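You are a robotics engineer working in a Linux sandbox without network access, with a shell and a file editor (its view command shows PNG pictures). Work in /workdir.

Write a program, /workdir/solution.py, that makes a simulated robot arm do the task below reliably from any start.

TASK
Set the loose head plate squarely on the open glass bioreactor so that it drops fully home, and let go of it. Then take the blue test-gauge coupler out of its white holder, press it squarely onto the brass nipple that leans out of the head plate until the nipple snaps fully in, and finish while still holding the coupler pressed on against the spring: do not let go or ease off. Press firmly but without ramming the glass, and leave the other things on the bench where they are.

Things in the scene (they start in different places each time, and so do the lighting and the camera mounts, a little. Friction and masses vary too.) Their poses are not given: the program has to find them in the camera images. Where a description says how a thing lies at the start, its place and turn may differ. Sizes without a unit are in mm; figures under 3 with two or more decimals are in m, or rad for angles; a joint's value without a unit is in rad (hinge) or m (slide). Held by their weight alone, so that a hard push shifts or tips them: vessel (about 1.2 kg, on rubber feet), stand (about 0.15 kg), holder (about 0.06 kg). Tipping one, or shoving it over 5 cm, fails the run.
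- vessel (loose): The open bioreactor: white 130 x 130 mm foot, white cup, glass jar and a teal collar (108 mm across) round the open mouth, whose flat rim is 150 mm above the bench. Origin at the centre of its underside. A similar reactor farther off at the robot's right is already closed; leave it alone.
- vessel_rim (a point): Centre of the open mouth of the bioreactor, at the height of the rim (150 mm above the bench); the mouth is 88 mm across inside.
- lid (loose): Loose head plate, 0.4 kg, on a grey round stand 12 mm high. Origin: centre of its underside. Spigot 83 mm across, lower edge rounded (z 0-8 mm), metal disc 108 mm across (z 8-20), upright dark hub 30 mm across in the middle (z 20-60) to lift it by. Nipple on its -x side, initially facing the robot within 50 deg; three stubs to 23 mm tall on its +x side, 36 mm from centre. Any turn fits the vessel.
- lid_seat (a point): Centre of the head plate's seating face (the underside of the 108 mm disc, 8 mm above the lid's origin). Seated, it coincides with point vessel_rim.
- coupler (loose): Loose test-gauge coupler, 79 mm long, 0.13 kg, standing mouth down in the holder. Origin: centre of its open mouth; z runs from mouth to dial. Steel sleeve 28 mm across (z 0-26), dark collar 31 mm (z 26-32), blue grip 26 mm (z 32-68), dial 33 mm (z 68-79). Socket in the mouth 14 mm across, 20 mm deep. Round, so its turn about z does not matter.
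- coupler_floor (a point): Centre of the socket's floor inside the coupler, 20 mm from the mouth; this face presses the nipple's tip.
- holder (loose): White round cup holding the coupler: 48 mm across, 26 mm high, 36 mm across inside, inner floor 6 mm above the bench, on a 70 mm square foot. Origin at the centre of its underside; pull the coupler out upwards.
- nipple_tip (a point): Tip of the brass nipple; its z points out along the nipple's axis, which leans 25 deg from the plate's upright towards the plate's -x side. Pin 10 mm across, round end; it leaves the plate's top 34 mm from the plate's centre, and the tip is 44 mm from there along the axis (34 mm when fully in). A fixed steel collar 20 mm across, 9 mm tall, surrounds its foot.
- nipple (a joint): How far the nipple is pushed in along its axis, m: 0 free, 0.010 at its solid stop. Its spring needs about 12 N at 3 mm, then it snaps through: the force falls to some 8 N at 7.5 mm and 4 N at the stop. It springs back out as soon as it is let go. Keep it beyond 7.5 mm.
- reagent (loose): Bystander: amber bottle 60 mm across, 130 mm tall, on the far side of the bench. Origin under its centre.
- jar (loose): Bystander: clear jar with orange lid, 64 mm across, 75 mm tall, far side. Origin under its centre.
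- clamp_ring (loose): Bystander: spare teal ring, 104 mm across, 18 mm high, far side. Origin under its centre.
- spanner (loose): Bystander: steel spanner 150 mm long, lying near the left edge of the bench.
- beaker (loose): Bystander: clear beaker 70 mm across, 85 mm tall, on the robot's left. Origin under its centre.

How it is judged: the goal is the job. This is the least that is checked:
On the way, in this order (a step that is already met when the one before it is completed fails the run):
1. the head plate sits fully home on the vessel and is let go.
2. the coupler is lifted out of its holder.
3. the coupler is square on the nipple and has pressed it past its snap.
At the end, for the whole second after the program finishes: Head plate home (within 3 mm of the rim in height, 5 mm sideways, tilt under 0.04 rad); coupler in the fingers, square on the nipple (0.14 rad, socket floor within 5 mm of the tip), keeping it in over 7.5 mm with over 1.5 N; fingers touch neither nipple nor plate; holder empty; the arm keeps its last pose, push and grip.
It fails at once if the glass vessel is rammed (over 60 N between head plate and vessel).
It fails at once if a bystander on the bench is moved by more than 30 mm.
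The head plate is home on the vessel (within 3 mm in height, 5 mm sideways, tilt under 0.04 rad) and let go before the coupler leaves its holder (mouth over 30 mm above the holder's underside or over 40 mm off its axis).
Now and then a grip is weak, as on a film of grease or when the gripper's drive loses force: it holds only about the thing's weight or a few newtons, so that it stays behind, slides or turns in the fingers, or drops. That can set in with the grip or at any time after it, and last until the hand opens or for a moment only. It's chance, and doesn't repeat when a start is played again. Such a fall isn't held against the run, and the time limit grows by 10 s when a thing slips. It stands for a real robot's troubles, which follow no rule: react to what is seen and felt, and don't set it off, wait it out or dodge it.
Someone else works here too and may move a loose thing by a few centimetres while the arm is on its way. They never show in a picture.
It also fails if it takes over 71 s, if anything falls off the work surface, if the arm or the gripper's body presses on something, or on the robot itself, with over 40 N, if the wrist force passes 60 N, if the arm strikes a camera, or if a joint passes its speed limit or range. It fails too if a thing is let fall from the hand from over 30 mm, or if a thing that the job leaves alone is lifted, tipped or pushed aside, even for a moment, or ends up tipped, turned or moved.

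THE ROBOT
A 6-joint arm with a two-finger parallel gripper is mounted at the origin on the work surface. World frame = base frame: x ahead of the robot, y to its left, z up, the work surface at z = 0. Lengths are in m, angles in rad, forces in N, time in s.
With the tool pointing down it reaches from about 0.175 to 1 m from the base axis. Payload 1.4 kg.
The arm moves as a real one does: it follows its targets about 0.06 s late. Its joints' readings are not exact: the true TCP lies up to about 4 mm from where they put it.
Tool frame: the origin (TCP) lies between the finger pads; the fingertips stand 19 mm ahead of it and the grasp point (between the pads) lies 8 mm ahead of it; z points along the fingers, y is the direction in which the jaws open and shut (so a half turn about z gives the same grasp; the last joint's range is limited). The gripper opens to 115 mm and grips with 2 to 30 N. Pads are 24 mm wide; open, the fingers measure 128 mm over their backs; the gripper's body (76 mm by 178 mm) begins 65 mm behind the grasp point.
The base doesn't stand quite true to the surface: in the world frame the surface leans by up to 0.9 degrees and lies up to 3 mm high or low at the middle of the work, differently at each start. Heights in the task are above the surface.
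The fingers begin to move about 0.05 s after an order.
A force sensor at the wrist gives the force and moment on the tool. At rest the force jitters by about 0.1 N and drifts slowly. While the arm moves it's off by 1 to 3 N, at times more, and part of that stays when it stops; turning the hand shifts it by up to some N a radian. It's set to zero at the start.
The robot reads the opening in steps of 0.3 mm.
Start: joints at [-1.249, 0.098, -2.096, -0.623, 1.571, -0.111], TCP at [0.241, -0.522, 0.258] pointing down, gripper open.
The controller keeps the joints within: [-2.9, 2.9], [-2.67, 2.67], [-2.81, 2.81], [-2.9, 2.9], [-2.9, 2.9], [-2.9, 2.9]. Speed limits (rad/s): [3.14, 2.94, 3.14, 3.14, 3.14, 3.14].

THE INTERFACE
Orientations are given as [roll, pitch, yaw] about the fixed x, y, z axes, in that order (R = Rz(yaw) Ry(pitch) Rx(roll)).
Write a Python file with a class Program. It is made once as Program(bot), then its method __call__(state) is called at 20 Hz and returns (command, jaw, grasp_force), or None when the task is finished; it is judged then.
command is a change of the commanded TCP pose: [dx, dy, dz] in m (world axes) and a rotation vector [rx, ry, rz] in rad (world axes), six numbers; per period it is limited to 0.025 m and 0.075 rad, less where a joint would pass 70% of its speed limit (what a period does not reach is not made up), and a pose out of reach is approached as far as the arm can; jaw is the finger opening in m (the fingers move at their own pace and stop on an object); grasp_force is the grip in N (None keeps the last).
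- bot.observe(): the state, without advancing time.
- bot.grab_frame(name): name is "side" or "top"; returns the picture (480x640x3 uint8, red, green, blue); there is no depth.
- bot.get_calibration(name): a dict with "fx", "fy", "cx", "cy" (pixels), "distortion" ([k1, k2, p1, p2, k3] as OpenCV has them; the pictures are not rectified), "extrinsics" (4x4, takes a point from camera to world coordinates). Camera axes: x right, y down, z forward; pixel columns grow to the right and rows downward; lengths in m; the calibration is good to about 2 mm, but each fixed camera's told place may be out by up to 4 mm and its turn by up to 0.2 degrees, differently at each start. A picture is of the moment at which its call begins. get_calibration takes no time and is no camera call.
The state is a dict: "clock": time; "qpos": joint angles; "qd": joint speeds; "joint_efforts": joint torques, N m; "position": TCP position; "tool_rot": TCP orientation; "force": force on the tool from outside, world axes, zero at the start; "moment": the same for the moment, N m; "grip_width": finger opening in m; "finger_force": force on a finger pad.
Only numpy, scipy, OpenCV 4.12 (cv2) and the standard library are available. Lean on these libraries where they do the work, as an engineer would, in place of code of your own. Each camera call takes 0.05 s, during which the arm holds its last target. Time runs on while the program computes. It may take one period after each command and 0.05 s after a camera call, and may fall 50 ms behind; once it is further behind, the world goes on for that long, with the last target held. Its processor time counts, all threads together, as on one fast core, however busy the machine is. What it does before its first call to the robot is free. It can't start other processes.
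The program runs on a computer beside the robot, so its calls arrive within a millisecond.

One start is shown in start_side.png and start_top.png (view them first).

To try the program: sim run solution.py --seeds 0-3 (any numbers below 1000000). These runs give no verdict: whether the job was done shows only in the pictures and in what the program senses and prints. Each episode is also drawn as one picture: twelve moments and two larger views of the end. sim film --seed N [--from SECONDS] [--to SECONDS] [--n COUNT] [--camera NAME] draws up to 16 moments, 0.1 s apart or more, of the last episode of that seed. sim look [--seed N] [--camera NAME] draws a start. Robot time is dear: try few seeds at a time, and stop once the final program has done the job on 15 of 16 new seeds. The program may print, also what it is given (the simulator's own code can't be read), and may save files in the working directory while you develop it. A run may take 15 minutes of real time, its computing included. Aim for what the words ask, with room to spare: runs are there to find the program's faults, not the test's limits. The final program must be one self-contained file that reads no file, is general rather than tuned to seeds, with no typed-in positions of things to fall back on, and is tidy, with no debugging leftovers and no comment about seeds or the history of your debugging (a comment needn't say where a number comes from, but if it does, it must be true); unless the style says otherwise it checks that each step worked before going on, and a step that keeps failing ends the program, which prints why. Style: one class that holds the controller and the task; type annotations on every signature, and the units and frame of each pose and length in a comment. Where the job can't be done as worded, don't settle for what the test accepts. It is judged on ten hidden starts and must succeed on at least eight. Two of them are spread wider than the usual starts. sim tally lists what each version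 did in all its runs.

View /workdir/start_side.png

View /workdir/start_top.png

```bash
cd /workdir; ls -la; sim --help; sim run --help; sim look --help; sim film --help; nproc; python3 -c "import cv2,scipy,numpy,sys;print(cv2.__version__,scipy.__version__,numpy.__version__,sys.version)"
```

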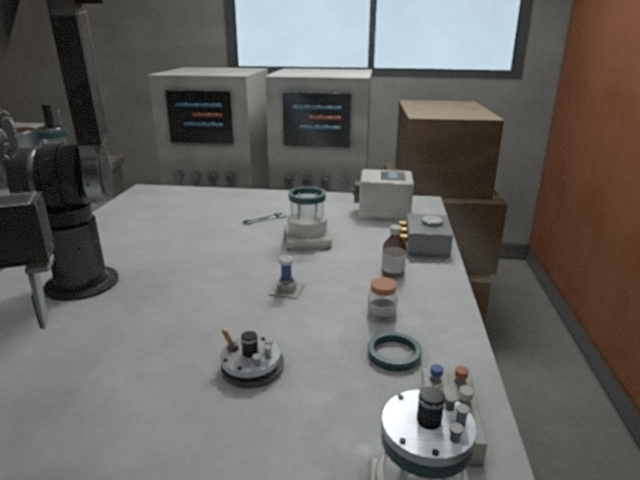

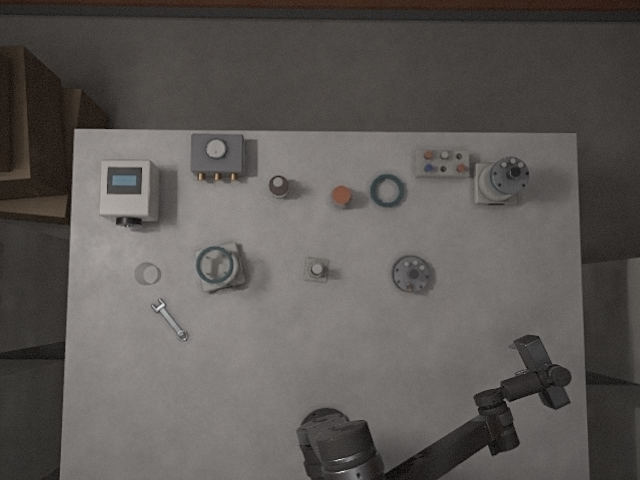

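```text
total 784
drwxr-xr-x  3 agent agent   4096 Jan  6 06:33 .
drwxr-xr-x 23 root  root    4096 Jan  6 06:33 ..
drwxr-xr-x  2 agent agent   4096 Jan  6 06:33 pics
-rw-r--r--  1 agent agent 399547 Jan  1  1970 start_side.png
-rw-r--r--  1 agent agent 386584 Jan  1  1970 start_top.png
usage: sim [-h] {run,look,film,tally} ...

positional arguments:
  {run,look,film,tally}

options:
  -h, --help            show this help message and exit
usage: sim run [-h] [--seeds SEEDS] [--film] program

positional arguments:
  program

options:
  -h, --help     show this help message and exit
  --seeds SEEDS
  --film
usage: sim look [-h] [--seed SEED] [--camera CAMERA]

options:
  -h, --help       show this help message and exit
  --seed SEED
  --camera CAMERA
usage: sim film [-h] [--seed SEED] [--from START] [--to STOP] [--n N]
                [--camera CAMERA]

options:
  -h, --help       show this help message and exit
  --seed SEED
  --from START
  --to STOP
  --n N
  --camera CAMERA
4
4.12.0 1.16.1 2.3.5 3.13.15 (main, Aug  5 2026, 12:25:43) [GCC 15.3.0]
```

```bash
cd /workdir; mkdir -p data; cat > dump.py <<'E'
import numpy as np, pickle, time, os
class Program:
    def __init__(s, bot):
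        d={}
        for n in ('side','top'):
            d[n]=[bot.grab_frame(n) for _ in range(4)]
            d[n+'_cal']=bot.get_calibration(n)
            print(d[n+'_cal'])
        d['state']=bot.observe(); print(d['state'])
        k=len(os.listdir('/workdir/data'))
        pickle.dump(d,open(f'/workdir/data/s{k}.pkl','wb'))
    def __call__(s, st):
        return None
E
sim run dump.py --seeds 0; ls data pics; sim look --seed 1; sim tally
```

```text
seed 0: ran (1.7 s)
  peaks (forces smoothed over 0.04 s; joint_speed as a share of its limit): {'wrist_N': 0.02, 'joint_speed': 0.0}
  printed:
    {'fx': 488.90028974747236, 'fy': 488.90028974747236, 'cx': 319.2220497485934, 'cy': 232.71814150608208, 'distortion': array([-0.02656437,  0.        ,  0.        ,  0.        ,  0.        ]), 'extrinsics': array([[ 0.99393   ,  0.05085919, -0.09755254,  0.70574284],
           [ 0.10944269, -0.3668251 ,  0.92382988, -0.99542565],
           [ 0.01120052, -0.92889864, -0.37016464,  0.53676332],
           [ 0.        ,  0.        ,  0.        ,  1.        ]])}
    {'fx': 630.3784559008211, 'fy': 630.3784559008211, 'cx': 309.9198865301296, 'cy': 239.04248372064342, 'distortion': array([0.02103918, 0.        , 0.        , 0.        , 0.        ]), 'extrinsics': array([[-0.00592824, -0.9959863 ,  0.08930925,  0.42721011],
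           [-0.99995406,  0.00657713,  0.00697307,  0.04387237],
           [-0.00753249, -0.08926381, -0.99597954,  1.93869089],
           [ 0.        ,  0.        ,  0.        ,  1.        ]])}
    {'clock': 0.4, 'qpos': array([-1.24941143,  0.09858396, -2.09717407, -0.62241226,  1.57077012,
           -0.11138393]), 'qd': array([-5.73948829e-03,  1.75561964e-03, -6.85346746e-05,  7.40224881e-04,
            4.42205717e-03, -1.30519448e-03]), 'joint_efforts': array([-8.55479110e-02, -1.74948244e+01,  1.41526623e+01, -2.26449793e+00,
           -1.79111373e-03, -2.99990013e-03]), 'position': array([ 0.24091125, -0.52127685,  0.25628763]), 'tool_rot': array([-3.14133532e+00,  2.53654719e-03, -1.13802714e+00]), 'force': array([0.01933355, 0.04892576, 0.01552887]), 'moment': array([ 0.00319066, -0.00435282,  0.00021454]), 'finger_force': 0.0, 'grip_width': 0.11520399999999999}
1 run
data:
s0.pkl

pics:
picture: /workdir/pics/look_1.png
version 1, dump.py: 1 runs, on seeds 0; peak wrist force 0 N, highest fall 0 mm, largest shift of a thing to be left alone 0 mm
The program as it stands hasn't run.
```

```bash
cd /workdir; for s in 2 3 4 5; do sim look --seed $s; done; sim look --seed 1 --camera top; ls pics; python3 -c "
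import cv2,pickle,numpy as np
print(cv2.imread('pics/look_1.png').shape)
d=pickle.load(open('data/s0.pkl','rb'))
for n,(x0,y0,x1,y1) in (('side',(180,160,420,400)),('top',(170,200,470,330))):
    m=np.mean(d[n],0); print(np.std(np.array(d[n],float),0,ddof=1).mean())
    cv2.imwrite(f'z_{n}.png',cv2.resize(m[y0:y1,x0:x1,::-1].astype('f4'),None,fx=5,fy=5,interpolation=cv2.INTER_CUBIC)*1.3)
"
```

View /workdir/z_side.png

View /workdir/z_top.png

View /workdir/pics/look_1.png

```text
picture: /workdir/pics/look_2.png
picture: /workdir/pics/look_3.png
picture: /workdir/pics/look_4.png
picture: /workdir/pics/look_5.png
picture: /workdir/pics/look_6.png
look_1.png
look_2.png
look_3.png
look_4.png
look_5.png
look_6.png
(480, 640, 3)
1.74838649256053
2.0596603415508823
[ WARN:0@2.793] global loadsave.cpp:1063 imwrite_ Unsupported depth image for selected encoder is fallbacked to CV_8U.
```

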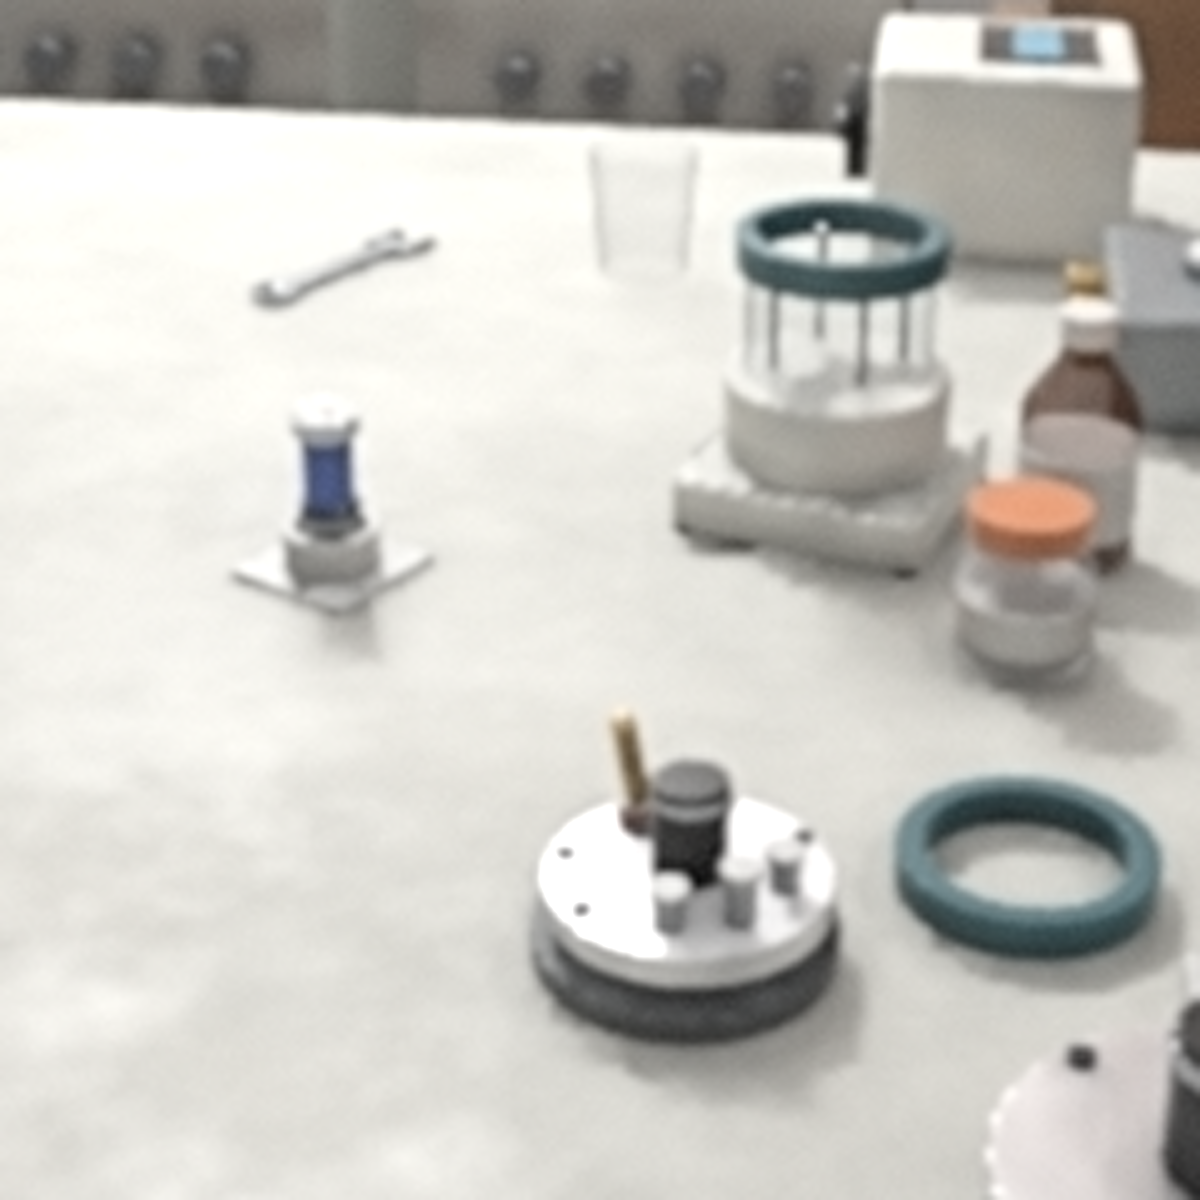

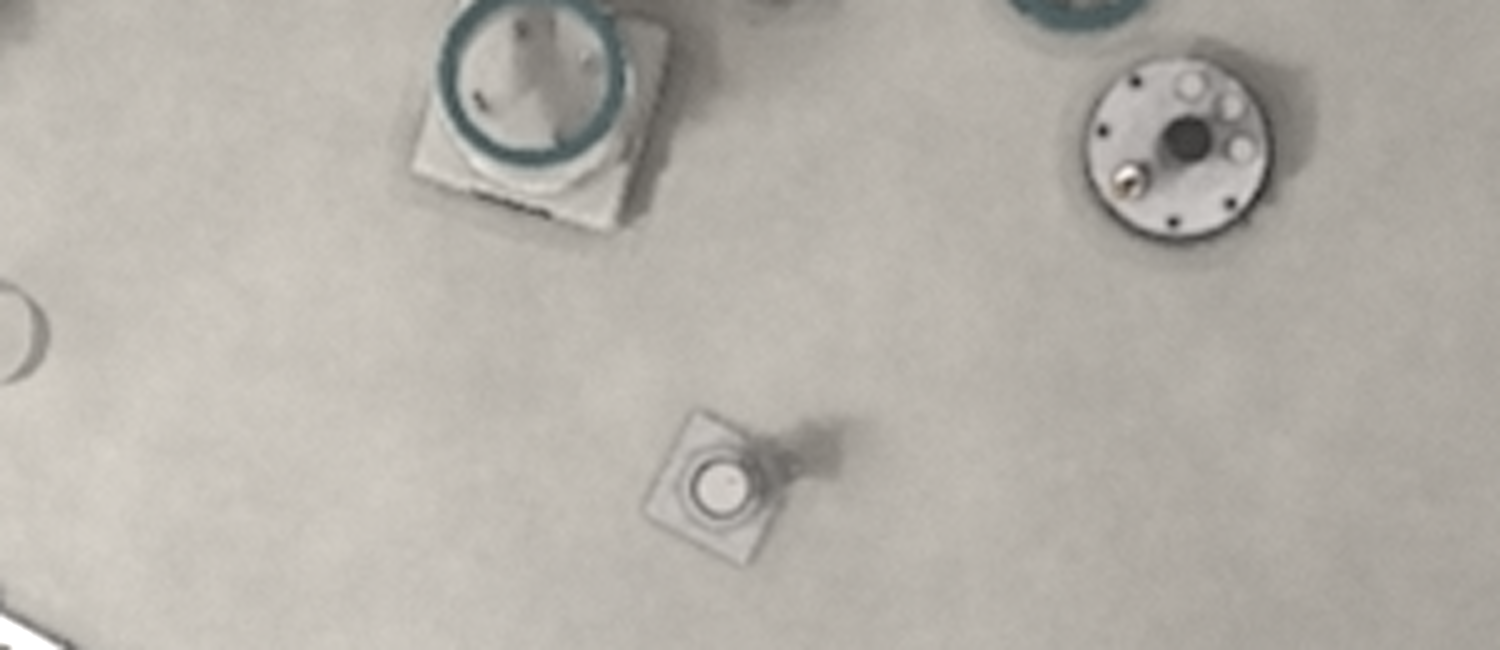

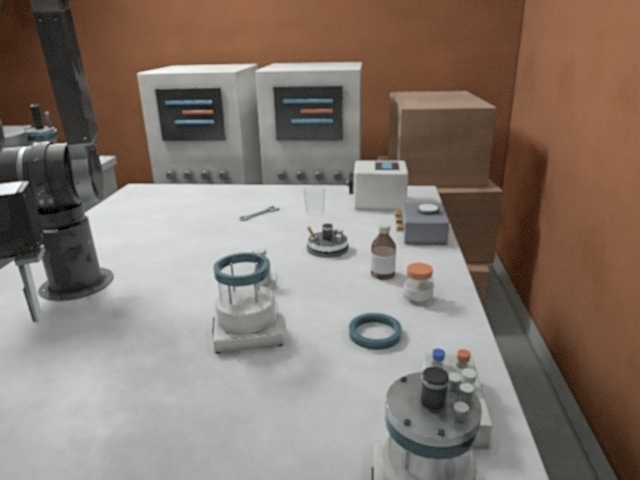

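```bash
cd /workdir; sed -i "s/print(d\[n+'_cal'\])/pass/; s/; print(d\['state'\])//" dump.py; for s in 1 2 3 4 5 6 7 8 9 10 11; do sim run dump.py --seeds $s >/dev/null; done; python3 -c "
import cv2,pickle,numpy as np
for n,(x0,y0,x1,y1) in (('side',(140,140,460,420)),('top',(130,150,500,370))):
    T=[]
    for k in range(12):
        d=pickle.load(open(f'data/s{k}.pkl','rb'))
        m=np.mean(d[n],0); print(n,d[n+'_cal']['extrinsics'][:3,3].round(3),round(d[n+'_cal']['fx']))
        T.append(cv2.resize(m[y0:y1,x0:x1,::-1].astype('u1'),None,fx=1.5,fy=1.5,interpolation=cv2.INTER_CUBIC))
    cv2.imwrite(f'z_{n}.png',np.vstack([np.hstack(T[i:i+4]) for i in (0,4,8)]))
"
```

View /workdir/z_side.png

View /workdir/z_top.png

```text
side [ 0.706 -0.995  0.537] 489
side [ 0.712 -0.976  0.556] 489
side [ 0.699 -0.98   0.567] 489
side [ 0.677 -0.971  0.537] 489
side [ 0.726 -1.001  0.576] 489
side [ 0.689 -0.987  0.547] 489
side [ 0.713 -0.994  0.553] 489
side [ 0.684 -1.003  0.551] 489
side [ 0.724 -0.987  0.581] 489
side [ 0.725 -0.972  0.57 ] 489
side [ 0.729 -0.977  0.575] 489
side [ 0.708 -0.99   0.587] 489
top [0.427 0.044 1.939] 630
top [0.436 0.071 1.961] 630
top [0.416 0.067 1.961] 630
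top [0.405 0.062 1.958] 630
top [0.43  0.062 1.967] 630
top [0.421 0.057 1.949] 630
top [0.47  0.051 1.955] 630
top [0.395 0.038 1.942] 630
top [0.453 0.082 1.953] 630
top [0.44  0.079 1.963] 630
top [0.467 0.051 1.971] 630
top [0.407 0.072 1.965] 630
```

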